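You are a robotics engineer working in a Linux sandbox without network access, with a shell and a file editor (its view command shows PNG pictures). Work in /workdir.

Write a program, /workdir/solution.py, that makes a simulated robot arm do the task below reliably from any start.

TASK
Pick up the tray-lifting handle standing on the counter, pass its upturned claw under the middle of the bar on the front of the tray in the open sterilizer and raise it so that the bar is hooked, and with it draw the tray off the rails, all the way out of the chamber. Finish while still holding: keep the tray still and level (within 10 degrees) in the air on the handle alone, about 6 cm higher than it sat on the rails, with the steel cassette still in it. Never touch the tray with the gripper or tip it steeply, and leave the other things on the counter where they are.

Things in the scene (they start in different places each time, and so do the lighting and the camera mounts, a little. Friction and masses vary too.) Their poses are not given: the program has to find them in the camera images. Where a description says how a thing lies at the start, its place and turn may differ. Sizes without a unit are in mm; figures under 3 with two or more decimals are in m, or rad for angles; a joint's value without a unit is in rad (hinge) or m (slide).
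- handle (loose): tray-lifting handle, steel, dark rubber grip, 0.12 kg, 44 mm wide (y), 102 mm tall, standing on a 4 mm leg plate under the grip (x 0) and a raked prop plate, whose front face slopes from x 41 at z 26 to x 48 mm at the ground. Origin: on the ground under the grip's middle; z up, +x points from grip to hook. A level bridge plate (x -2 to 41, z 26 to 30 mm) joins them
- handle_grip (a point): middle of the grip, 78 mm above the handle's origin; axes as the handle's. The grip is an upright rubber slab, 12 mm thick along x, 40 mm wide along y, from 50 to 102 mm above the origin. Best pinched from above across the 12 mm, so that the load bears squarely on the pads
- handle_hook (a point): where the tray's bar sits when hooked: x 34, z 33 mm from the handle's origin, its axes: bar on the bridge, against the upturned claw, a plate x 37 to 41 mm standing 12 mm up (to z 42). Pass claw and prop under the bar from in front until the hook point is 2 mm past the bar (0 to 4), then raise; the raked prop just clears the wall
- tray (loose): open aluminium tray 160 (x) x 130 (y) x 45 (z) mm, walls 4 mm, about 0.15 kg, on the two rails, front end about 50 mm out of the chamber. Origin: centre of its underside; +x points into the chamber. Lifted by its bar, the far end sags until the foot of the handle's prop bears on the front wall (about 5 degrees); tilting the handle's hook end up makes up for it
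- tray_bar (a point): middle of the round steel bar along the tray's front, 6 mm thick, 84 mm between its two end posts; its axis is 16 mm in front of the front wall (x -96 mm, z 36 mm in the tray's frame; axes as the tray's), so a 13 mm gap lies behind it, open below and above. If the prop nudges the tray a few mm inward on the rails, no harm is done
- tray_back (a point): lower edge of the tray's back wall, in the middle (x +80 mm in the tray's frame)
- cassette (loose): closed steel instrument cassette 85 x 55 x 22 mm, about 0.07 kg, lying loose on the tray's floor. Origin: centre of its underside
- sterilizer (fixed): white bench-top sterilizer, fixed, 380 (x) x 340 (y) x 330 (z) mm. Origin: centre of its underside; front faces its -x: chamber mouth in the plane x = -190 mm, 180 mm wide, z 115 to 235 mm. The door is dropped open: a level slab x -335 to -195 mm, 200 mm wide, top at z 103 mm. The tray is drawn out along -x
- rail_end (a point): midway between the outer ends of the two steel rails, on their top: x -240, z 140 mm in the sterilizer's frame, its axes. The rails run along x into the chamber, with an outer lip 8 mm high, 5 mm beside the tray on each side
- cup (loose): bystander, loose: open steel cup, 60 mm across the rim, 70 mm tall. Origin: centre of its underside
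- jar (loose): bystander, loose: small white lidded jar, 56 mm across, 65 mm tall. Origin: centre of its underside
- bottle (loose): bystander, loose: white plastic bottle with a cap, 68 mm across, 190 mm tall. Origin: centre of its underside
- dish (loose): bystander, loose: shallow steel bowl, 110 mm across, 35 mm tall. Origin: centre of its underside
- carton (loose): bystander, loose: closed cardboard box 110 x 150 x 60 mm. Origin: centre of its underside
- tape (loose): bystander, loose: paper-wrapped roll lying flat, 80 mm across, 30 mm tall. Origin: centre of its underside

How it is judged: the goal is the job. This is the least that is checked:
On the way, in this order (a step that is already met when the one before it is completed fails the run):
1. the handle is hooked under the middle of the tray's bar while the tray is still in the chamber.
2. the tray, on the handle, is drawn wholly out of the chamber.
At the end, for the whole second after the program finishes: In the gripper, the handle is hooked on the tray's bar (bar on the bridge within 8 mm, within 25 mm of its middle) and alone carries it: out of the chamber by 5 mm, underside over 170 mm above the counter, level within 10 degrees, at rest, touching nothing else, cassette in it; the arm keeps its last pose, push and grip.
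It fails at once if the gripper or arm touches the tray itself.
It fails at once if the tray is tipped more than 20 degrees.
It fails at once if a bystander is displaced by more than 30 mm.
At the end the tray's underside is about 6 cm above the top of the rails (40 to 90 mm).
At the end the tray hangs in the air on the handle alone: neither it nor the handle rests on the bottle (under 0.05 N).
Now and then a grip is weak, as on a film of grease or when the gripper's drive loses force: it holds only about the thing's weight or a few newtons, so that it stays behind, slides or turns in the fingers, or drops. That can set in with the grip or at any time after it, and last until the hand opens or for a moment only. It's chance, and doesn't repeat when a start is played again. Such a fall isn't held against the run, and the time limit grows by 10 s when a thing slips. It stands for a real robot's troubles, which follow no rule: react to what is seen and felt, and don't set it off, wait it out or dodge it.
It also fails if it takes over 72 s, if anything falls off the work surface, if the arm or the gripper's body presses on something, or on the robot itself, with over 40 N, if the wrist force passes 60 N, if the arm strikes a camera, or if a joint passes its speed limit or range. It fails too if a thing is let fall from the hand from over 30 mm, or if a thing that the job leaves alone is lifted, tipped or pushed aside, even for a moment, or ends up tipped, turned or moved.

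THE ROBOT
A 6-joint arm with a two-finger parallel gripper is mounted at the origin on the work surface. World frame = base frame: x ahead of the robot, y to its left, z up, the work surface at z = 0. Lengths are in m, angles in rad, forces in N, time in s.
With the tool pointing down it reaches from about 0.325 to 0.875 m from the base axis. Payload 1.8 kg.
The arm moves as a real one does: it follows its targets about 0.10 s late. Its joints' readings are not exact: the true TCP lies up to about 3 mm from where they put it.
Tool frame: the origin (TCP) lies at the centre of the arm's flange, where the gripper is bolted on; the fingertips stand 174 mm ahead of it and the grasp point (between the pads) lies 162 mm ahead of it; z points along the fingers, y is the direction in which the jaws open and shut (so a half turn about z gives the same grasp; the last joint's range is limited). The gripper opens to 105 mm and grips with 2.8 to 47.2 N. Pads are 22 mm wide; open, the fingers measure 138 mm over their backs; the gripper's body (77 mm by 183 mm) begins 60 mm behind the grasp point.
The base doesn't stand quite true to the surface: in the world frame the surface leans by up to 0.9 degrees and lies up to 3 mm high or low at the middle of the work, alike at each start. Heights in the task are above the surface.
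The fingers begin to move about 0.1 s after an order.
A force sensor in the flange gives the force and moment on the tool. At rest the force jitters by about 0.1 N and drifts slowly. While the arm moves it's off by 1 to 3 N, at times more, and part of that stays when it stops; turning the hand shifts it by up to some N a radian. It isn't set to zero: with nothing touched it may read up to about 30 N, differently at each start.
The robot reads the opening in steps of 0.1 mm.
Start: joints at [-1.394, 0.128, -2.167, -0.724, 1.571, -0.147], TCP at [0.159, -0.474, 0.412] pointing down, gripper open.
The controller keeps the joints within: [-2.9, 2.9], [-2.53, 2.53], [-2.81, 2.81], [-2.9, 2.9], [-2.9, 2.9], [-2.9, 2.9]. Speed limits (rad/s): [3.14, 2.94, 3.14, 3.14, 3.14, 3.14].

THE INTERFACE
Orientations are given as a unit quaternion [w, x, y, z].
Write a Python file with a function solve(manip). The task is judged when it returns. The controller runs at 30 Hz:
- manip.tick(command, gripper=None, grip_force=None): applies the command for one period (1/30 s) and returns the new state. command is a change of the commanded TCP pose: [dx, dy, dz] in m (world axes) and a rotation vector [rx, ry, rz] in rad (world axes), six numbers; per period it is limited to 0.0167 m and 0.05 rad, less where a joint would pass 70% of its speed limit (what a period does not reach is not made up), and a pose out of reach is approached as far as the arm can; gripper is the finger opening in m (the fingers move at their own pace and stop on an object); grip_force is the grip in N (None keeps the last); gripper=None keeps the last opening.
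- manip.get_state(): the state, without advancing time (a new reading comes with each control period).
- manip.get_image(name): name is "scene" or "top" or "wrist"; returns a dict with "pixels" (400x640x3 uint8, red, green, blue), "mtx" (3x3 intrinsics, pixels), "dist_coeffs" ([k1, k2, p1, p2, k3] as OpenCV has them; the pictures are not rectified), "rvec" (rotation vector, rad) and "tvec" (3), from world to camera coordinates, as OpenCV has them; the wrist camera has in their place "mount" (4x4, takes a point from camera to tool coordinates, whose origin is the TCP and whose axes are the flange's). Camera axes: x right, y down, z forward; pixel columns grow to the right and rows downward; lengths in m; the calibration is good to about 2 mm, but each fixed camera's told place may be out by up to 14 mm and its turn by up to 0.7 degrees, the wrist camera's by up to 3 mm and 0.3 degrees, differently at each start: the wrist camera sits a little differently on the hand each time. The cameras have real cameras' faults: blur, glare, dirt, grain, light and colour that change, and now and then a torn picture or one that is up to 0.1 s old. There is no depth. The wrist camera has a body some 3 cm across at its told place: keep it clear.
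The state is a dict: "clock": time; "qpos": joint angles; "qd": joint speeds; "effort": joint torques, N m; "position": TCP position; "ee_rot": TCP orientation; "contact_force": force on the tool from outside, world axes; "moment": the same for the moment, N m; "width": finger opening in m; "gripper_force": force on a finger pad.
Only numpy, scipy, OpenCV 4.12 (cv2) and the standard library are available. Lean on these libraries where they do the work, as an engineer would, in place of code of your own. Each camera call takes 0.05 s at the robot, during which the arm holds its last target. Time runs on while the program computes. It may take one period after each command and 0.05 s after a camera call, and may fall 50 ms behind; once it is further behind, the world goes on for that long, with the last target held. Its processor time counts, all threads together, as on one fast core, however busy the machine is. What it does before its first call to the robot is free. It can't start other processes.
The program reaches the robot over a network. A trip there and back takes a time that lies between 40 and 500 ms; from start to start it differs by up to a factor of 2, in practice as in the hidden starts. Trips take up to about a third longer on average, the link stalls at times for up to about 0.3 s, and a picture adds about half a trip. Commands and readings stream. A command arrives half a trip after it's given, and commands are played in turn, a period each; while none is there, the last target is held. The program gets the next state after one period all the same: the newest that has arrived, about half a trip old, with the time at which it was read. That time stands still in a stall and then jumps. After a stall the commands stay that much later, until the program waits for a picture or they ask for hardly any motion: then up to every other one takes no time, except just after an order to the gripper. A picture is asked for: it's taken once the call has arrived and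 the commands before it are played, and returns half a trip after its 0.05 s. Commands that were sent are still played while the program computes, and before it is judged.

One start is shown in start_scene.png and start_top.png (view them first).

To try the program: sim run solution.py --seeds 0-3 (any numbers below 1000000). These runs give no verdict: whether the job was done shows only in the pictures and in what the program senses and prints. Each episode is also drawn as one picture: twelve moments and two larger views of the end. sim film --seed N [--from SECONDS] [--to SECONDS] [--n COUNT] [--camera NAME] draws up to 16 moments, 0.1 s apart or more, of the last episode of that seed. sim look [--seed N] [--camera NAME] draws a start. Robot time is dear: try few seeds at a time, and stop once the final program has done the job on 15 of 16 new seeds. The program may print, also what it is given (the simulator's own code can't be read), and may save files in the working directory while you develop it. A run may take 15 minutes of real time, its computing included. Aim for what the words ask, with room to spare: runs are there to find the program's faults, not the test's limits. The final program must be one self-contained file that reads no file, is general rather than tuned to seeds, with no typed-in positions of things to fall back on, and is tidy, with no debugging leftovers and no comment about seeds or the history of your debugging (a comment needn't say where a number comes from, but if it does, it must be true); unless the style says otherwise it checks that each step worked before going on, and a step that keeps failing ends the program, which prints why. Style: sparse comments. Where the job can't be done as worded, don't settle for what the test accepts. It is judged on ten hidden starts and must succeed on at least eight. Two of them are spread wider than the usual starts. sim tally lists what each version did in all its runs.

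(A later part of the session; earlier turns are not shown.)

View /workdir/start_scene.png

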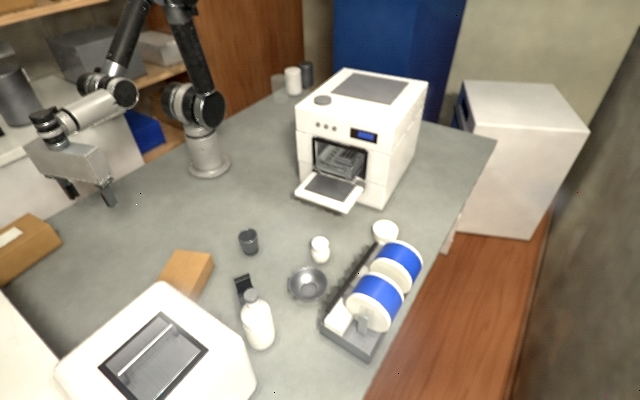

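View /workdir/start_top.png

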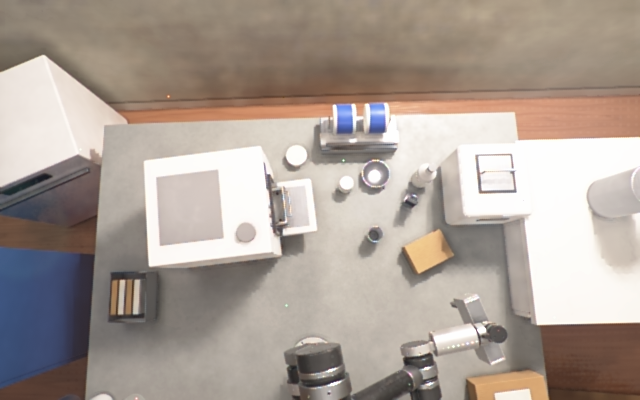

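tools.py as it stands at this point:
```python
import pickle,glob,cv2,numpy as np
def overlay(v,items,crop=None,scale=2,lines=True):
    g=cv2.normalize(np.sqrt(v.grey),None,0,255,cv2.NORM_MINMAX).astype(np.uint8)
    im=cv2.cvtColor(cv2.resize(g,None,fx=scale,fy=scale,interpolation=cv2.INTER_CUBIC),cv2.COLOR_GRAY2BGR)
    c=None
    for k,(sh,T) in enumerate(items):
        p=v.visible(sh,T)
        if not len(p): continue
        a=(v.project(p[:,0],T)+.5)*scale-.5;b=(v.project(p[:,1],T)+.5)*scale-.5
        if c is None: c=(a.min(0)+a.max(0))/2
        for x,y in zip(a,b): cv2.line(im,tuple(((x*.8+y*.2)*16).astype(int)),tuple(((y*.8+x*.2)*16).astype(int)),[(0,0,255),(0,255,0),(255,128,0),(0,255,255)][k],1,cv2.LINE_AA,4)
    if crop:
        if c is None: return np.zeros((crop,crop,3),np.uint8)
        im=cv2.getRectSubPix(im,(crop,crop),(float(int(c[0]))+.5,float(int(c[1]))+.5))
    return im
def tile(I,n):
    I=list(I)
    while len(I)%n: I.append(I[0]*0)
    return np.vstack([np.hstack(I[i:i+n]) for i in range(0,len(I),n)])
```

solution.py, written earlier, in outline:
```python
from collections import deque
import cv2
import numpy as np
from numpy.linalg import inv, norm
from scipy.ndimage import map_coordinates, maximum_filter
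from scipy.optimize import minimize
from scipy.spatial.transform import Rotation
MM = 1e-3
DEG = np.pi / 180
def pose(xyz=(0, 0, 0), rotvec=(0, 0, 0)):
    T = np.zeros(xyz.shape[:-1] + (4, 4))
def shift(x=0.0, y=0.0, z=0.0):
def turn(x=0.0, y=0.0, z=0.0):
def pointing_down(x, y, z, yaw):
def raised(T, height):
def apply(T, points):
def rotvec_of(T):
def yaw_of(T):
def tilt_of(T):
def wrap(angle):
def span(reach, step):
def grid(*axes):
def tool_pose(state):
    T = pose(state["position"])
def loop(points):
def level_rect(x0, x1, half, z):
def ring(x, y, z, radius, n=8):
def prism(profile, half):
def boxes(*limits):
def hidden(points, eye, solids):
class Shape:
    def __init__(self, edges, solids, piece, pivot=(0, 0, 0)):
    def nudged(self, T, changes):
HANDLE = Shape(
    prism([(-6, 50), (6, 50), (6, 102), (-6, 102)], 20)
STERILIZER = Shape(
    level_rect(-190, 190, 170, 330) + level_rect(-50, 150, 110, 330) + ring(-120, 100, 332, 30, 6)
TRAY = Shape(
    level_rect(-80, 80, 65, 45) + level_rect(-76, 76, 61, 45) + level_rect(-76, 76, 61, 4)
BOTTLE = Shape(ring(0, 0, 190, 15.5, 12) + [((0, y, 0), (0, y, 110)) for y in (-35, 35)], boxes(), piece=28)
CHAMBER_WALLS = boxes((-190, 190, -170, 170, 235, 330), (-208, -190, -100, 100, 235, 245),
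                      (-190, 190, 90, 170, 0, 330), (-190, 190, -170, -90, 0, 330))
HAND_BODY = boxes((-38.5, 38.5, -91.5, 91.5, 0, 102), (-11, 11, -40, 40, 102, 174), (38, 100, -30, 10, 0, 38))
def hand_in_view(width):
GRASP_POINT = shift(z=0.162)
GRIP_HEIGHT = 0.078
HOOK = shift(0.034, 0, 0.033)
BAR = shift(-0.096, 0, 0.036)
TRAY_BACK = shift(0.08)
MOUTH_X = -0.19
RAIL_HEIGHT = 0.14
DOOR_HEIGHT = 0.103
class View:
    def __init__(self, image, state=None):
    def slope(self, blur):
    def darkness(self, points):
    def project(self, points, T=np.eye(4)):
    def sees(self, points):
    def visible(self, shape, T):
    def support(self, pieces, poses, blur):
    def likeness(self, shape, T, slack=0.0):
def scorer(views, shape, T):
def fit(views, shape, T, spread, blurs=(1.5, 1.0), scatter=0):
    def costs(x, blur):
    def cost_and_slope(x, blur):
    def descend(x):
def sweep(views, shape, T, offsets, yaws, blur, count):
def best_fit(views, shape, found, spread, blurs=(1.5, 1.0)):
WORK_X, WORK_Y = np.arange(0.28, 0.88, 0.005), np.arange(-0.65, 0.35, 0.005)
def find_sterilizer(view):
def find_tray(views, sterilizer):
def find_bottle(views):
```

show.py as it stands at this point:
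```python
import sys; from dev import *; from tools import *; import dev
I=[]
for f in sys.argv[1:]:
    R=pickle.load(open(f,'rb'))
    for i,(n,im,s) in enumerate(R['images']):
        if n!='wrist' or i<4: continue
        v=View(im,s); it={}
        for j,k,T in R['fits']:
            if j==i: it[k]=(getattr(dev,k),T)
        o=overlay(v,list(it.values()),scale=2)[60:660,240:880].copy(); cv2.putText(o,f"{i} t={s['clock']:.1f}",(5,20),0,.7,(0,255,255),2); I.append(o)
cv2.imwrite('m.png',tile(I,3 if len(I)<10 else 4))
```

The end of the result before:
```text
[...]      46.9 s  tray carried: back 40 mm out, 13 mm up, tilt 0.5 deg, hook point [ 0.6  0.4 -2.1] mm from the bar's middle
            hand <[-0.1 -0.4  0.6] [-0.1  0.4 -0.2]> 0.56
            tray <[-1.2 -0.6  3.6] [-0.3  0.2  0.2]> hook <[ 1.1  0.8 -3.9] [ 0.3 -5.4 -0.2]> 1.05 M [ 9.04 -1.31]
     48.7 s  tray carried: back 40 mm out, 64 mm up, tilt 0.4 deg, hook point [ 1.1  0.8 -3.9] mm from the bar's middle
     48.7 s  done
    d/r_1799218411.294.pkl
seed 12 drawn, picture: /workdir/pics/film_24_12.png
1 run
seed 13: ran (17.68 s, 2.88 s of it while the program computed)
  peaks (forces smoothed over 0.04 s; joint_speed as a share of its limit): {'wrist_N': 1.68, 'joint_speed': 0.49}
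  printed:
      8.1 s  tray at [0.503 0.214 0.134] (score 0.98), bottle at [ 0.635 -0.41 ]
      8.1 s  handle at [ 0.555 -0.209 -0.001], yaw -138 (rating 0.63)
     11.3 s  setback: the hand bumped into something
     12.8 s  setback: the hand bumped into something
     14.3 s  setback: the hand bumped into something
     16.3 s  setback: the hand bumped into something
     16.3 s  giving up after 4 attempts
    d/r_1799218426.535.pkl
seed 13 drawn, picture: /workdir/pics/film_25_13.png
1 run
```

```bash
cd /workdir; cat > t8.py <<'E'
from solution import *; from tools import *
np.set_printoptions(precision=2,suppress=True)
R=pickle.load(open('d/r_1799218426.535.pkl','rb'))
for s in R['states'][::3]:
    if 9<s['clock']<13: Q=tool_pose(s)[:3,:3].T; print(round(s['clock'],2),s['qpos'][5].round(2),s['qd'][5].round(2),s['contact_force'],Q@s['contact_force'],Q@s['moment'])
I=[]
for f,ids in (('d/r_1799218320.435.pkl',(7,8,10)),('d/r_1799218371.586.pkl',(8,9,10,11,12,13))):
    R=pickle.load(open(f,'rb'))
    for i in ids:
        n,im,s=R['images'][i]; v=View(im,s); T=[T for j,k,T in R['fits'] if j==i and k=='HANDLE'][-1]
        o=overlay(v,[(HANDLE,T)],scale=3)[450:1050,750:1350].copy(); cv2.putText(o,f"{i} t={s['clock']:.1f}",(5,20),0,.7,(0,255,255),2); I.append(o)
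cv2.imwrite('m.png',tile(I,3))
for s in R['states'][::4]:
    if 21<s['clock']<30: Q=tool_pose(s)[:3,:3].T; print(round(s['clock'],2),s['position']*1e3,Q@s['contact_force'],Q@s['moment'],s['width'],round(s['gripper_force'],1))
E
python3 t8.py
```

View /workdir/m.png

```text
9.76 -0.14 0.0 [-1.05 24.29  8.47] [ -0.73 -24.3   -8.48] [ 0.03 -0.23  0.72]
9.86 -0.14 -0.13 [-1.   24.48  8.46] [ -0.66 -24.49  -8.48] [ 0.03 -0.23  0.74]
9.96 -0.17 -0.6 [-1.43 24.45  8.41] [ -0.24 -24.49  -8.43] [ 0.05 -0.24  0.73]
10.06 -0.26 -1.16 [-1.39 25.99  8.22] [  1.97 -25.94  -8.25] [ 0.09 -0.23  0.75]
10.16 -0.4 -1.45 [ 0.47 25.04  7.17] [  6.46 -24.19  -7.19] [ 0.05 -0.22  0.72]
10.26 -0.55 -1.52 [ 0.53 25.3   8.32] [  9.6  -23.41  -8.35] [ 0.04 -0.21  0.69]
10.36 -0.7 -1.53 [ 0.53 23.93  9.02] [ 11.88 -20.77  -9.05] [ 0.04 -0.23  0.63]
10.46 -0.85 -1.52 [ 1.55 24.38  8.66] [ 15.55 -18.83  -8.7 ] [ 0.03 -0.21  0.57]
10.56 -1.0 -1.52 [ 1.75 24.54  9.25] [ 18.1  -16.64  -9.28] [ 0.04 -0.22  0.49]
10.66 -1.15 -1.51 [ 1.39 24.51  8.22] [ 19.85 -14.43  -8.26] [ 0.03 -0.2   0.41]
10.76 -1.3 -1.51 [ 2.58 25.39  7.21] [ 22.92 -11.21  -7.25] [ 0.02 -0.2   0.31]
10.86 -1.35 0.55 [ 3.25 25.23  6.95] [23.54 -9.62 -6.98] [ 0.04 -0.2   0.25]
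10.96 -1.25 1.33 [ 2.87 24.05  8.31] [ 21.3  -11.5   -8.34] [-0.04 -0.24  0.34]
11.06 -1.11 1.48 [ 2.48 24.95  8.17] [ 20.12 -14.96  -8.18] [ 0.02 -0.2   0.42]
11.16 -0.96 1.51 [ 2.37 23.31  7.68] [ 16.89 -16.23  -7.69] [ 0.03 -0.21  0.49]
11.26 -0.81 1.53 [ 2.23 24.5   9.34] [ 15.18 -19.36  -9.34] [ 0.03 -0.21  0.57]
11.36 -0.65 1.53 [ 0.9  23.17  8.19] [ 10.77 -20.54  -8.19] [ 0.03 -0.21  0.63]
11.46 -0.52 0.77 [ 0.38 25.12  8.24] [  8.62 -23.6   -8.23] [ 0.12 -0.21  0.68]
11.56 -0.49 0.0 [ 0.33 23.81  8.04] [  7.6  -22.57  -8.03] [ 0.05 -0.22  0.66]
11.66 -0.53 -0.75 [ 0.39 24.3   7.54] [  8.68 -22.7   -7.55] [ 0.07 -0.19  0.65]
11.76 -0.63 -1.27 [ 0.28 25.79  7.04] [ 11.25 -23.2   -7.04] [ 0.09 -0.23  0.64]
11.86 -0.77 -1.46 [ 1.56 25.11  7.22] [ 14.64 -20.46  -7.23] [ 0.04 -0.22  0.6 ]
11.96 -0.92 -1.5 [ 1.71 23.63  8.04] [ 16.27 -17.22  -8.05] [ 0.03 -0.2   0.53]
12.06 -1.07 -1.5 [ 1.99 24.19  7.78] [ 18.94 -15.18  -7.79] [ 0.03 -0.21  0.46]
12.16 -1.22 -1.49 [ 2.63 25.25  8.25] [ 21.95 -12.73  -8.28] [ 0.02 -0.2   0.38]
12.26 -1.33 -0.04 [ 3.37 23.34  8.23] [21.74 -9.11 -8.27] [-0.1  -0.29  0.29]
12.36 -1.26 1.18 [ 3.04 23.88  7.55] [ 21.35 -11.09  -7.58] [-0.03 -0.26  0.34]
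12.46 -1.12 1.44 [ 2.45 24.3   8.07] [ 19.81 -14.27  -8.09] [ 0.01 -0.21  0.41]
12.56 -0.98 1.49 [ 2.59 24.01  7.75] [ 17.77 -16.34  -7.76] [ 0.02 -0.21  0.49]
12.66 -0.83 1.5 [ 1.33 23.41  8.99] [ 14.17 -18.68  -9.  ] [ 0.03 -0.22  0.56]
12.76 -0.68 1.39 [ 0.64 24.72  8.06] [ 11.71 -21.77  -8.07] [ 0.04 -0.22  0.61]
12.86 -0.57 0.82 [ 1.32 24.46  8.72] [ 10.05 -22.33  -8.72] [ 0.08 -0.23  0.66]
12.96 -0.53 0.06 [ 0.5  24.93  8.72] [  8.72 -23.36  -8.72] [ 0.08 -0.21  0.67]
21.14 [542.24 -30.33 388.06] [ 8.7  -1.16 -9.4 ] [ 0.06 -0.13  0.11] 0.011692 47.0
21.27 [542.21 -30.32 388.06] [ 8.63 -1.3  -9.08] [ 0.06 -0.12  0.1 ] 0.011692 47.0
21.41 [541.64 -30.21 388.03] [  8.82  -1.32 -10.07] [ 0.06 -0.13  0.11] 0.011692 47.0
21.54 [541.42 -28.91 378.28] [  8.33  -1.14 -10.25] [ 0.04 -0.13  0.1 ] 0.011692 47.0
21.68 [541.77 -25.06 361.98] [ 8.66 -1.51 -9.51] [ 0.07 -0.12  0.1 ] 0.011692 47.0
21.81 [542.   -22.35 352.25] [ 9.09 -1.36 -8.83] [ 0.08 -0.12  0.1 ] 0.011692 47.0
21.94 [542.18 -21.24 352.15] [ 8.05 -0.29 -9.94] [ 0.04 -0.11  0.09] 0.011692 47.0
22.07 [542.42 -15.64 352.41] [ 8.83 -0.3  -9.22] [ 0.03 -0.07  0.09] 0.011692 47.0
22.21 [541.9   -5.35 351.65] [ 8.25 -0.03 -9.09] [ 0.06 -0.11  0.09] 0.011692 47.0
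22.34 [541.74   4.91 351.68] [ 8.74 -0.86 -8.66] [ 0.08 -0.11  0.1 ] 0.011692 47.0
22.48 [541.61  11.08 351.76] [ 8.81 -1.22 -9.05] [ 0.1  -0.11  0.1 ] 0.011692 47.0
22.61 [541.58  11.67 351.91] [ 8.58 -0.44 -8.99] [ 0.07 -0.11  0.09] 0.011692 47.0
22.74 [541.45  11.69 352.9 ] [ 8.28 -0.6  -9.41] [ 0.07 -0.1   0.1 ] 0.011692 47.0
22.88 [541.41  11.74 353.22] [ 8.07 -0.76 -8.91] [ 0.07 -0.11  0.09] 0.011692 47.0
23.18 [541.41  11.77 353.22] [ 8.43 -0.67 -9.09] [ 0.07 -0.11  0.1 ] 0.011692 47.0
23.53 [541.41  11.77 353.22] [ 8.24 -0.88 -9.  ] [ 0.07 -0.11  0.09] 0.011692 47.0
23.82 [541.41  11.77 353.22] [ 8.29 -0.79 -9.33] [ 0.08 -0.11  0.1 ] 0.011692 47.0
23.96 [541.39  11.8  353.27] [ 8.4  -0.46 -8.69] [ 0.05 -0.12  0.1 ] 0.011692 47.0
24.09 [541.4   12.04 353.94] [ 8.43 -0.54 -8.02] [-0.07 -0.16  0.11] 0.011692 47.0
24.23 [546.     9.36 361.69] [ 8.38 -0.96 -8.35] [-0.06 -0.08  0.11] 0.011692 47.0
24.36 [549.38   6.29 367.72] [ 8.44 -1.6  -7.29] [-0.16 -0.04  0.12] 0.011692 47.0
24.49 [550.05   5.17 368.35] [ 8.35 -1.68 -7.66] [-0.15 -0.05  0.11] 0.011692 47.0
24.62 [550.29   2.59 368.63] [ 8.75 -2.83 -8.32] [ 0.07 -0.08  0.11] 0.011692 47.0
24.76 [550.65  -3.67 369.35] [ 7.83 -1.52 -9.08] [ 0.16 -0.09  0.12] 0.011692 47.0
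24.89 [550.74 -10.42 369.79] [ 8.93 -1.82 -9.25] [ 0.17 -0.09  0.11] 0.011692 47.0
25.02 [550.65 -16.05 370.56] [ 9.17 -1.74 -9.6 ] [ 0.13 -0.1   0.11] 0.011692 47.0
25.16 [550.57 -17.79 371.19] [ 8.33 -1.52 -9.45] [ 0.18 -0.09  0.11] 0.011692 47.0
25.29 [550.7  -17.84 371.76] [ 8.55 -1.62 -9.55] [ 0.21 -0.1   0.1 ] 0.011692 47.0
25.43 [550.77 -17.86 372.  ] [ 8.16 -1.37 -9.35] [ 0.2  -0.11  0.09] 0.011692 47.0
25.77 [550.83 -17.87 372.26] [ 8.34 -1.7  -9.27] [ 0.2  -0.11  0.09] 0.011692 47.0
25.91 [550.9  -17.98 372.58] [ 8.23 -2.52 -9.39] [ 0.31 -0.11  0.11] 0.011692 47.0
26.04 [551.21 -21.98 374.15] [ 8.47 -2.06 -9.25] [ 0.2  -0.11  0.09] 0.011692 47.0
26.18 [551.38 -27.04 375.54] [ 8.3  -1.24 -8.42] [ 0.08 -0.09  0.11] 0.011692 47.0
26.31 [551.4  -28.16 375.81] [ 8.93 -1.7  -7.67] [ 0.05 -0.11  0.1 ] 0.011692 47.0
26.44 [551.98 -28.23 375.35] [ 9.07 -1.25 -9.92] [ 0.11 -0.1   0.1 ] 0.011692 47.0
26.57 [551.72 -28.17 368.68] [ 8.17 -1.65 -9.64] [ 0.09 -0.13  0.1 ] 0.011692 47.0
26.71 [551.29 -28.1  359.39] [ 9.19 -1.28 -9.94] [ 0.09 -0.12  0.1 ] 0.011692 47.0
26.84 [551.14 -28.07 353.95] [ 8.78 -1.04 -9.2 ] [ 0.09 -0.12  0.1 ] 0.011692 47.0
26.98 [551.08 -28.06 353.51] [ 8.64 -0.98 -9.8 ] [ 0.09 -0.12  0.1 ] 0.011692 47.0
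27.11 [551.04 -28.05 353.48] [  8.63  -0.81 -10.23] [ 0.1  -0.12  0.11] 0.011692 47.0
27.24 [551.   -28.01 353.41] [ 8.68 -1.57 -9.66] [ 0.1  -0.11  0.1 ] 0.011692 47.0
27.38 [551.   -28.01 353.44] [  8.77  -0.89 -10.76] [ 0.11 -0.12  0.1 ] 0.027823999999999998 0.0
27.51 [551.01 -28.01 353.44] [  8.54  -1.48 -10.74] [ 0.1  -0.12  0.1 ] 0.04366 0.0
27.64 [551.01 -28.01 353.45] [  8.78  -1.35 -10.71] [ 0.11 -0.13  0.11] 0.044843999999999995 0.0
27.77 [551.01 -28.01 353.45] [  8.46  -1.51 -11.04] [ 0.11 -0.12  0.11] 0.044992 0.0
27.91 [551.01 -28.01 353.45] [  8.87  -1.31 -11.07] [ 0.11 -0.12  0.1 ] 0.044992 0.0
28.04 [550.38 -27.89 354.51] [  8.95  -0.9  -10.36] [ 0.1  -0.08  0.11] 0.044992 0.0
28.18 [548.83 -27.6  365.07] [  8.1   -1.02 -10.56] [ 0.1  -0.11  0.1 ] 0.044992 0.0
28.31 [549.02 -27.64 385.97] [  8.62  -0.4  -10.42] [ 0.1  -0.11  0.1 ] 0.044992 0.0
28.44 [549.05 -27.64 399.75] [  8.52  -0.98 -10.49] [ 0.1  -0.11  0.1 ] 0.044992 0.0
28.57 [549.84 -27.79 402.67] [ 8.39 -1.33 -9.83] [ 0.1  -0.11  0.1 ] 0.044992 0.0
28.71 [549.86 -27.8  402.81] [ 8.45 -1.44 -9.32] [ 0.1  -0.12  0.1 ] 0.044992 0.0
28.83 [546.73 -27.44 406.08] [  8.81  -1.21 -10.82] [ 0.1 -0.1  0.1] 0.044992 0.0
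28.98 [540.7  -25.9  407.57] [  8.8   -1.02 -10.68] [ 0.11 -0.15  0.11] 0.044992 0.0
29.11 [539.58 -24.27 407.65] [  9.09  -0.7  -10.1 ] [ 0.12 -0.14  0.1 ] 0.044992 0.0
29.24 [539.42 -23.43 407.47] [  8.55  -0.31 -10.2 ] [ 0.12 -0.13  0.1 ] 0.044992 0.0
29.62 [539.29 -22.84 407.28] [  9.01  -0.32 -10.52] [ 0.12 -0.14  0.1 ] 0.044992 0.0
29.76 [539.28 -22.82 407.28] [  8.8   -0.57 -10.41] [ 0.11 -0.14  0.09] 0.044992 0.0
29.89 [539.68 -22.5  408.01] [  8.48   0.18 -11.37] [ 0.12 -0.16  0.1 ] 0.044992 0.0
```

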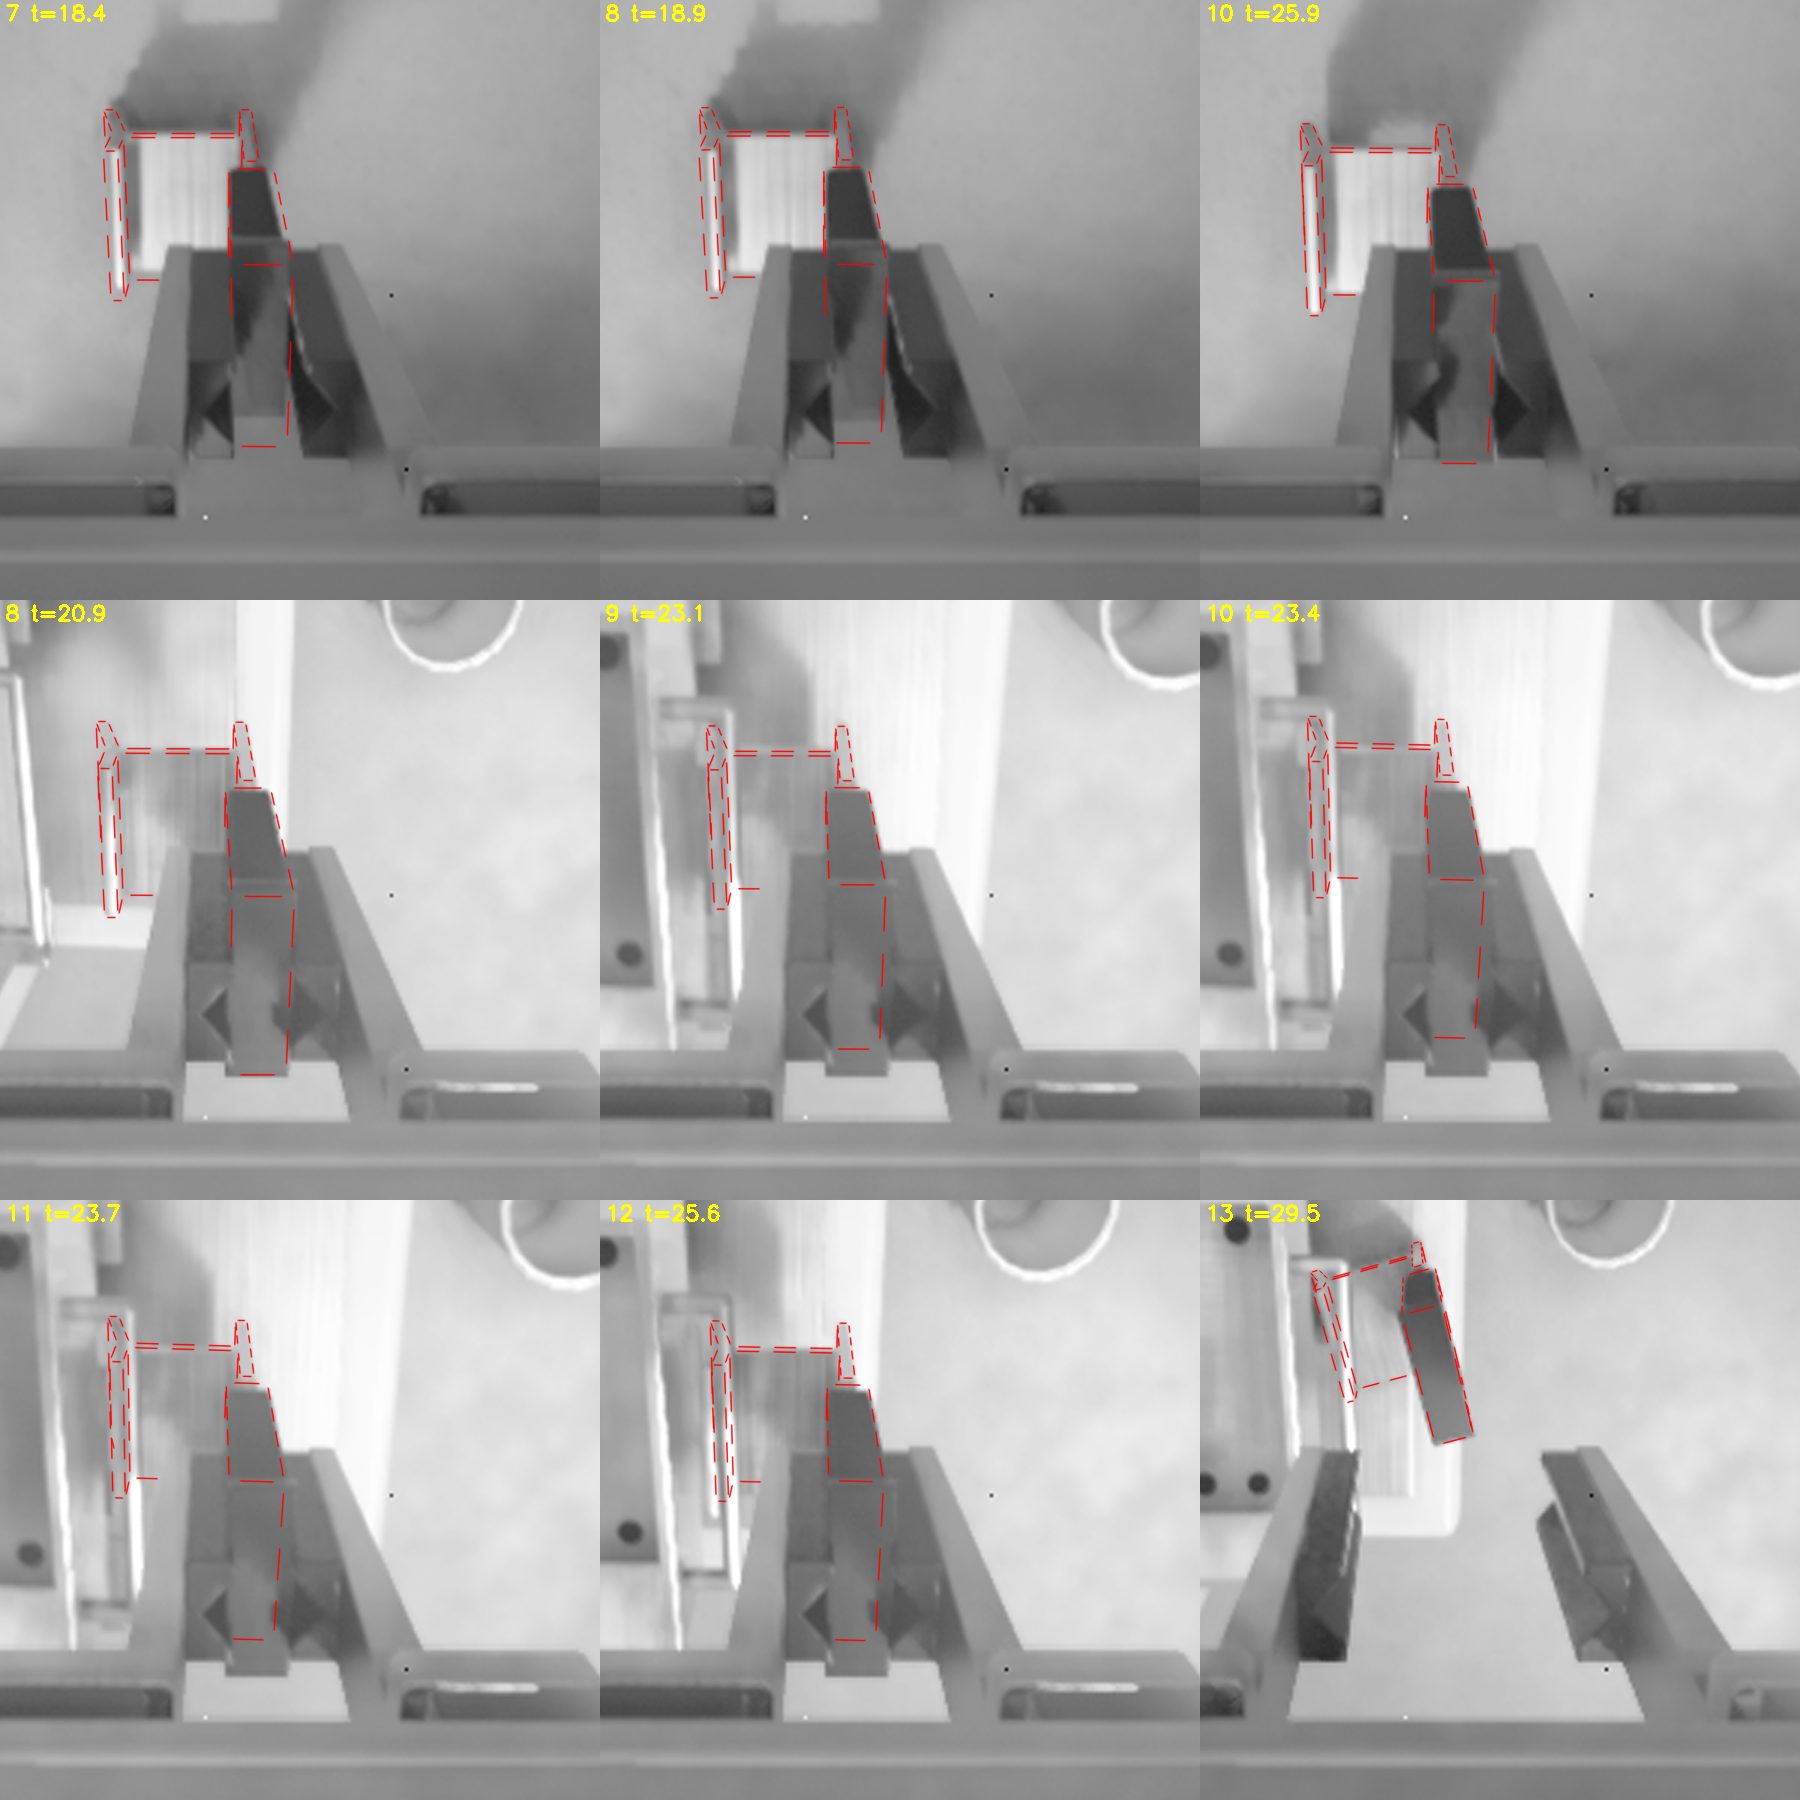

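```bash
cd /workdir; cat > t9.py <<'E'
from solution import *; from tools import *
np.set_printoptions(precision=2,suppress=True)
prof=[(-6,6,20,50),(-6,6,20,102),(2,37,22,30),(2,37,22,26),(37,41,22,42)]
RUNGS=Shape([((a,s*y,z),(b,s*y,z)) for a,b,y,z in prof[:2]*2+prof[2:3]+prof[4:] for s in (-1,1)],HANDLE.solids,piece=7,pivot=(0,0,78))
def slip(view,expected):
    slips=grid([0],[0],np.arange(-0.034,0.006,0.001),span(24,2)*DEG,[0],[0])
    sc=np.tanh(view.support(view.visible(RUNGS,expected),RUNGS.nudged(expected,slips),1.0)).mean(1)
    near=(abs(slips[:,2])<.0035)&(abs(slips[:,3])<3*DEG)
    far=(abs(slips[:,2])>.005)|(abs(slips[:,3])>5*DEG)
    k=np.argmax(sc*far); j=np.argmax(sc*near)
    return sc[j],slips[j,2]*1e3,sc[k],slips[k,2]*1e3,slips[k,3]/DEG
for f in sorted(glob.glob('d/r_*')+glob.glob('old/r_179921787*')):
    R=pickle.load(open(f,'rb')); hold=None; print(f)
    H={j:T for j,k,T in R['fits'] if k=='HANDLE'}
    for i,e,sp in R.get('exp',[]):
        n,im,s=R['images'][i]; v=View(im,s)
        if sp[0]==2.5:
            T,_=fit([v],HANDLE,e,(2.5,3,.5,1,.7,.7),scatter=150)
            if '320.435' in f and i==7: T=e@shift(.0012,-.0008)
            hold=inv(v.tool)@T; print('  ref',(inv(e)@T)[:3,3]*1e3)
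        a=slip(v,v.tool@hold); b=slip(v,v.tool@hold@shift(z=.012))
        print('   ',i,np.array(a),'!!!' if a[2]>a[0] else '', '   shifted',np.array(b),'MISS' if b[2]<b[0]+.08 else '')
E
python3 t9.py
```

```text
d/r_1799218144.989.pkl
d/r_1799218148.410.pkl
  ref [ 0.65 -0.18  0.01]
    6 [ 0.55  2.    0.49  5.   -2.  ]     shifted [  0.05  -3.     0.6  -13.     2.  ] 
    7 [ 0.59  0.    0.42  5.   -4.  ]     shifted [ -0.31 -34.     0.56 -12.     0.  ] 
    8 [ 0.66  1.    0.38  5.   -2.  ]     shifted [ -0.2  -34.     0.62 -11.     0.  ] 
    9 [ 0.52  1.    0.39  5.   -2.  ]     shifted [  0.02  -3.     0.47 -11.     0.  ] 
    10 [ 0.46  1.    0.43  5.   -2.  ]     shifted [ -0.26 -34.     0.41 -11.     0.  ] 
    11 [ 0.48  1.    0.4   5.   -2.  ]     shifted [ -0.33 -34.     0.42 -11.     0.  ] 
d/r_1799218149.291.pkl
  ref [-0.23  0.46  0.01]
    6 [ 0.46  2.    0.44  5.   -4.  ]     shifted [ -0.08 -34.     0.48 -16.     2.  ] 
    7 [ 0.42  0.    0.38  5.   -4.  ]     shifted [ -0.14 -34.     0.4  -13.     0.  ] 
    8 [  0.34   1.     0.33 -29.   -24.  ]     shifted [  0.11 -34.     0.29 -13.     0.  ] 
    9 [ 0.37  2.    0.4   5.   -4.  ] !!!    shifted [ -0.25 -34.     0.34  -8.    -4.  ] 
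    10 [ 0.41  0.    0.36  5.   -4.  ]     shifted [ -0.25 -34.     0.37 -12.     0.  ] 
    11 [ 0.4   0.    0.34  5.   -6.  ]     shifted [ -0.32 -34.     0.38  -4.    -8.  ] 
d/r_1799218149.853.pkl
  ref [ 0.79 -2.52 -0.25]
    6 [ 0.49 -2.    0.45 -6.    2.  ]     shifted [ -0.16 -34.     0.49 -14.     0.  ] 
    7 [ 0.61 -2.    0.36  5.   -4.  ]     shifted [ -0.09 -34.     0.61 -14.     0.  ] 
    8 [ 0.52 -1.    0.37 -6.    4.  ]     shifted [  0.    -3.     0.52 -13.     2.  ] 
    9 [ 0.37 -1.    0.36  5.   -4.  ]     shifted [ 0.    2.    0.38 -5.   -6.  ] 
    10 [ 0.45 -1.    0.3   5.   -4.  ]     shifted [ -0.1  -34.     0.45 -13.     2.  ] 
    11 [ 0.5  -1.    0.33  5.   -4.  ]     shifted [ -0.21 -34.     0.5  -13.     2.  ] 
d/r_1799218171.863.pkl
  ref [ 0.14 -0.86 -0.16]
    6 [ 0.41  1.    0.33  5.   -4.  ]     shifted [  0.09  -3.     0.41 -11.    -2.  ] 
    7 [  0.38   1.     0.19 -33.    14.  ]     shifted [  0.01 -34.     0.38 -11.     0.  ] 
    8 [ 0.27  0.    0.12  0.   -6.  ]     shifted [ -0.1  -34.     0.27 -12.     0.  ] 
    9 [  0.29   0.     0.1  -26.   -22.  ]     shifted [ -0.06 -34.     0.29 -12.     0.  ] 
    10 [ 0.43  0.    0.19  5.   -2.  ]     shifted [ -0.13 -34.     0.43 -12.     0.  ] 
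    11 [  0.39   0.     0.13 -33.   -24.  ]     shifted [ -0.07 -34.     0.39 -12.     0.  ] 
d/r_1799218175.511.pkl
  ref [1.44 0.15 0.11]
    6 [ 0.69  0.    0.38  5.   -4.  ]     shifted [ -0.09 -34.     0.66 -12.     0.  ] 
    7 [  0.46  -1.     0.26 -33.    14.  ]     shifted [ -0.25 -34.     0.42 -13.     0.  ] 
    8 [  0.33   0.     0.18   2.   -20.  ]     shifted [ -0.01 -34.     0.26 -12.    -2.  ] 
    9 [ 0.4   0.    0.22  5.   -6.  ]     shifted [ -0.14 -34.     0.33 -12.    -2.  ] 
    10 [ 0.41  1.    0.29  5.   -6.  ]     shifted [ -0.16 -34.     0.35 -10.    -4.  ] 
    11 [ 0.39  0.    0.27  5.   -6.  ]     shifted [ -0.24 -34.     0.32 -12.     0.  ] 
d/r_1799218177.139.pkl
  ref [0.11 1.57 0.06]
    6 [ 0.26  2.    0.19  5.   -4.  ]     shifted [ -0.17 -34.     0.23 -12.     0.  ] 
    7 [ 0.56  0.    0.44  5.   -4.  ]     shifted [ -0.17 -34.     0.56 -13.     0.  ] 
    8 [ 0.62  0.    0.32 -6.    0.  ]     shifted [ -0.19 -34.     0.63 -15.     2.  ] 
    9 [  0.39   0.     0.26 -26.    24.  ]     shifted [ -0.13 -34.     0.37 -13.     0.  ] 
    10 [ 0.48  0.    0.39  5.   -4.  ]     shifted [ -0.23 -34.     0.51 -13.     0.  ] 
    11 [ 0.52  0.    0.39  5.   -4.  ]     shifted [ -0.22 -34.     0.56 -13.     0.  ] 
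d/r_1799218190.013.pkl
  ref [ 1.57 -0.41  0.19]
    6 [ 0.27  0.    0.32  3.   -6.  ] !!!    shifted [ -0.16 -34.     0.27  -8.    -6.  ] 
    7 [ 0.4   2.    0.35  3.   -6.  ]     shifted [ -0.11 -34.     0.38 -14.     0.  ] 
    8 [ 0.38  1.    0.27  5.   -4.  ]     shifted [ -0.16 -34.     0.33  -8.    -4.  ] 
    9 [ 0.47  2.    0.31  3.   -6.  ]     shifted [ -0.15 -34.     0.42 -10.    -2.  ] 
    10 [ 0.47  2.    0.31  3.   -6.  ]     shifted [ -0.14 -34.     0.42 -10.    -2.  ] 
    11 [ 0.49  2.    0.39  5.   -4.  ]     shifted [ -0.23 -34.     0.53 -14.     0.  ] 
  ref [1.56 1.02 0.09]
    13 [ 0.36 -2.    0.35  5.   -2.  ]     shifted [ -0.13 -34.     0.42 -14.     2.  ] 
    14 [ 0.39  3.    0.37  5.   -2.  ]     shifted [ -0.09 -34.     0.44 -16.     0.  ] 
    15 [ 0.36  3.    0.3   5.   -4.  ]     shifted [ -0.22 -34.     0.35 -13.     0.  ] 
    16 [ 0.28 -3.    0.25  5.   -4.  ]     shifted [ -0.27 -34.     0.34 -16.     0.  ] 
    17 [ 0.32  0.    0.31  5.   -4.  ]     shifted [ -0.25 -34.     0.37 -12.    -2.  ] 
    18 [ 0.31  0.    0.31  5.   -4.  ] !!!    shifted [ -0.23 -34.     0.36 -12.    -2.  ] 
d/r_1799218201.740.pkl
  ref [-0.33  0.83  0.03]
    6 [ 0.56  2.    0.29 -7.    4.  ]     shifted [ -0.25 -34.     0.61 -12.     0.  ] 
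    7 [ 0.54  3.    0.43  5.   -2.  ]     shifted [  0.09  -3.     0.53 -14.     2.  ] 
    8 [ 0.5  0.   0.4 -6.   4. ]     shifted [  0.02  -3.     0.49 -12.     0.  ] 
    9 [ 0.4   0.    0.37 -7.    4.  ]     shifted [ -0.09 -34.     0.42 -19.     4.  ] 
    10 [ 0.29  0.    0.22 -8.    2.  ]     shifted [ -0.15 -34.     0.32 -16.     0.  ] 
    11 [ 0.33  0.    0.2   5.   -4.  ]     shifted [ -0.2  -34.     0.35 -12.    -2.  ] 
d/r_1799218205.321.pkl
  ref [3.89 0.39 0.22]
    6 [ 0.7   0.    0.42  5.   -2.  ]     shifted [  0.08  -3.     0.67 -12.     0.  ] 
    7 [ 0.7   0.    0.42  5.   -2.  ]     shifted [  0.07  -3.     0.68 -12.     0.  ] 
  ref [ 3.66 -0.5   0.2 ]
    9 [ 0.71  0.    0.42  5.   -4.  ]     shifted [  0.14  -3.     0.68 -12.     0.  ] 
    10 [ 0.4   2.    0.26  5.   -4.  ]     shifted [ 0.02 -3.    0.36 -9.   -2.  ] 
    11 [ 0.43  1.    0.26  5.   -2.  ]     shifted [ -0.07 -34.     0.42 -16.     2.  ] 
    12 [ 0.32  0.    0.23  5.   -2.  ]     shifted [  0.06  -3.     0.28 -14.     4.  ] 
    13 [ 0.37  0.    0.31  5.   -4.  ]     shifted [  0.07  -3.     0.36 -13.     2.  ] 
    14 [ 0.35 -1.    0.31  5.   -4.  ]     shifted [ 0.06 -3.    0.37 -7.   -4.  ] 
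d/r_1799218320.435.pkl
  ref [ 1.2 -0.8  0. ]
    7 [ -0.06 -34.     0.53 -15.     0.  ] !!!    shifted [ -0.14 -34.     0.54 -27.     0.  ] 
    8 [  0.1  -34.     0.42 -13.     0.  ] !!!    shifted [ -0.13 -34.     0.51 -22.    -2.  ] 
  ref [ 0.99 -0.14 -0.11]
    10 [ 0.57  0.    0.31  5.   -4.  ]     shifted [ -0.19 -34.     0.57 -12.     0.  ] 
    11 [ 0.48  1.    0.34  5.   -4.  ]     shifted [  0.04   2.     0.48 -11.    -2.  ] 
    12 [ 0.58 -1.    0.29 -6.    2.  ]     shifted [ -0.01 -34.     0.58 -13.     0.  ] 
    13 [ 0.4  -1.    0.24  5.   -4.  ]     shifted [ 0.02  2.    0.44 -1.   -8.  ] 
    14 [ 0.54 -1.    0.34  5.   -4.  ]     shifted [ -0.26 -34.     0.54 -13.     0.  ] 
    15 [ 0.53 -1.    0.35  5.   -4.  ]     shifted [ -0.12 -34.     0.53 -13.     0.  ] 
d/r_1799218371.586.pkl
  ref [ 1.53 -0.39  0.09]
    7 [ 0.34  0.    0.24  5.   -4.  ]     shifted [ -0.14 -34.     0.32 -14.     0.  ] 
    8 [ 0.4   3.    0.31  5.   -4.  ]     shifted [ -0.14 -34.     0.37  -5.    -6.  ] 
    9 [ 0.33  2.    0.26  3.   -6.  ]     shifted [ -0.2  -34.     0.34 -16.     2.  ] 
    10 [ 0.32  2.    0.28  3.   -6.  ]     shifted [ -0.2  -34.     0.32 -16.     2.  ] 
    11 [ 0.32  2.    0.27  3.   -6.  ]     shifted [ -0.2  -34.     0.31 -16.     2.  ] 
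    12 [ 0.46  2.    0.39  5.   -4.  ]     shifted [ -0.25 -34.     0.45  -4.    -6.  ] 
  ref [2.77 4.47 0.06]
    14 [ 0.39  1.    0.17  5.   -4.  ]     shifted [ -0.33 -34.     0.35 -12.     0.  ] 
    15 [ 0.48  2.    0.38  5.   -4.  ]     shifted [ -0.15 -34.     0.43 -10.    -2.  ] 
    16 [ 0.34  2.    0.22  4.   -6.  ]     shifted [ -0.2  -34.     0.29 -15.     2.  ] 
    17 [ 0.21  2.    0.16  3.   -6.  ]     shifted [ -0.13 -34.     0.19  -3.    -6.  ] 
    18 [ 0.2   2.    0.16  3.   -6.  ]     shifted [ -0.13 -34.     0.19  -4.    -6.  ] 
    19 [ 0.47  0.    0.23  5.   -6.  ]     shifted [ -0.33 -34.     0.43 -13.     0.  ] 
  ref [ 1.37  1.94 -0.01]
    21 [ 0.36  3.    0.38  5.   -2.  ] !!!    shifted [  0.1   -3.     0.41 -12.     0.  ] 
    22 [ 0.42  3.    0.42  5.   -2.  ] !!!    shifted [ 0.02 -3.    0.4  -9.   -2.  ] 
    23 [ 0.27  3.    0.33  5.   -2.  ] !!!    shifted [  0.03  -3.     0.26 -13.     0.  ] 
    24 [ 0.28  3.    0.31  5.   -4.  ] !!!    shifted [ -0.26 -34.     0.29 -10.    -2.  ] 
    25 [ 0.37  2.    0.32  5.   -4.  ]     shifted [ -0.07 -34.     0.42 -10.    -2.  ] 
    26 [ 0.35  2.    0.32  5.   -4.  ]     shifted [ -0.08 -34.     0.39 -10.    -2.  ] 
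d/r_1799218411.294.pkl
  ref [ 1.33 -0.72  0.18]
    7 [ 0.68  0.    0.44  5.   -4.  ]     shifted [  0.11  -3.     0.65 -12.     0.  ] 
    8 [0.52 1.   0.37 1.   6.  ]     shifted [  0.14   2.     0.47 -15.     2.  ] 
    9 [ 0.47  3.    0.36  5.   -4.  ]     shifted [ 0.13  1.    0.45 -3.   -6.  ] 
    10 [  0.38   2.     0.25 -28.   -24.  ]     shifted [ 0.12  2.    0.36 -3.   -6.  ] 
    11 [  0.3   1.    0.2 -19.  -16. ]     shifted [  0.13   1.     0.36 -14.     0.  ] 
    12 [ 0.36  1.    0.22  5.   -4.  ]     shifted [  0.08   1.     0.39 -14.     0.  ] 
    13 [ 0.38  1.    0.24  5.   -4.  ]     shifted [  0.12   1.     0.37 -14.     0.  ] 
    14 [ 0.61 -1.    0.44  5.   -4.  ]     shifted [  0.12   3.     0.59 -14.     0.  ] 
  ref [1.2  1.49 0.11]
    16 [ 0.59  2.    0.48  5.   -4.  ]     shifted [ 0.09  1.    0.64 -4.   -6.  ] 
    17 [ 0.52  2.    0.4   5.   -4.  ]     shifted [  0.14   0.     0.5  -13.     0.  ] 
    18 [ 0.47  2.    0.39  5.   -4.  ]     shifted [ 0.11  1.    0.51 -4.   -6.  ] 
    19 [ 0.43  0.    0.28  5.   -4.  ]     shifted [ 0.11  2.    0.39 -4.   -6.  ] 
    20 [ 0.45 -1.    0.32  5.   -4.  ]     shifted [  0.05   2.     0.46 -13.     0.  ] 
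    21 [ 0.48 -1.    0.33  4.   -6.  ]     shifted [  0.02   1.     0.48 -13.     0.  ] 
d/r_1799218426.535.pkl
old/r_1799217870.673.pkl
  ref [2.93 1.1  0.08]
    6 [ 0.57 -1.    0.39  5.   -4.  ]     shifted [  0.06  -3.     0.55 -13.     0.  ] 
    7 [ 0.41  1.    0.23 -6.    4.  ]     shifted [ -0.33 -34.     0.43 -15.     2.  ] 
    8 [ 0.44  0.    0.27  5.   -4.  ]     shifted [ -0.11 -34.     0.4  -13.     0.  ] 
    9 [ 0.41  2.    0.34  5.   -4.  ]     shifted [ -0.2  -34.     0.37  -7.    -4.  ] 
    10 [ 0.41  0.    0.28  5.   -2.  ]     shifted [ -0.3  -34.     0.35  -8.    -2.  ] 
    11 [ 0.41  0.    0.26  5.   -4.  ]     shifted [ -0.33 -34.     0.37  -9.    -2.  ] 
old/r_1799217870.694.pkl
  ref [ 0.98 -0.02  0.25]
    6 [ 0.5   0.    0.37  5.   -4.  ]     shifted [ -0.13 -34.     0.5  -13.     0.  ] 
    7 [ 0.59  1.    0.38  5.   -2.  ]     shifted [ -0.26 -34.     0.6  -15.     2.  ] 
    8 [ 0.42  0.    0.27 -8.    4.  ]     shifted [ -0.12 -34.     0.41 -13.     0.  ] 
    9 [ 0.45  0.    0.26  5.   -6.  ]     shifted [ -0.26 -34.     0.43 -15.     2.  ] 
    10 [ 0.57  0.    0.41  5.   -4.  ]     shifted [ -0.12 -34.     0.54 -12.     0.  ] 
    11 [ 0.4   0.    0.29  5.   -4.  ]     shifted [ -0.05 -34.     0.35  -5.    -6.  ] 
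old/r_1799217872.808.pkl
  ref [ 1.24 -1.55 -0.14]
    6 [ 0.49  0.    0.4   5.   -4.  ]     shifted [ -0.14 -34.     0.49 -12.     0.  ] 
    7 [ 0.63 -1.    0.39  5.   -2.  ]     shifted [ -0.05 -34.     0.63 -13.     0.  ] 
    8 [ 0.48  0.    0.36 -7.    4.  ]     shifted [ -0.06 -34.     0.48 -12.     2.  ] 
    9 [  0.35   0.     0.23 -21.    20.  ]     shifted [ -0.16 -34.     0.35 -12.     2.  ] 
    10 [ 0.49 -1.    0.29  5.   -4.  ]     shifted [ -0.09 -34.     0.49 -13.     0.  ] 
    11 [ 0.53 -1.    0.31  5.   -4.  ]     shifted [ -0.17 -34.     0.53 -13.     0.  ] 
old/r_1799217873.159.pkl
  ref [ 0.07  0.59 -0.  ]
    6 [ 0.54  1.    0.33  5.   -4.  ]     shifted [  0.06  -3.     0.5  -15.     2.  ] 
    7 [ 0.48  0.    0.26  5.   -4.  ]     shifted [  0.05  -3.     0.43 -12.     0.  ] 
    8 [ 0.64  1.    0.33 -6.    4.  ]     shifted [  0.11  -3.     0.64 -14.     2.  ] 
    9 [  0.49   0.     0.32 -26.    20.  ]     shifted [  0.08  -3.     0.44 -13.     0.  ] 
    10 [ 0.53  1.    0.29  5.   -2.  ]     shifted [  0.05  -3.     0.48 -11.     0.  ] 
    11 [ 0.54  0.    0.28  5.   -2.  ]     shifted [  0.03  -3.     0.49 -12.     0.  ]
```

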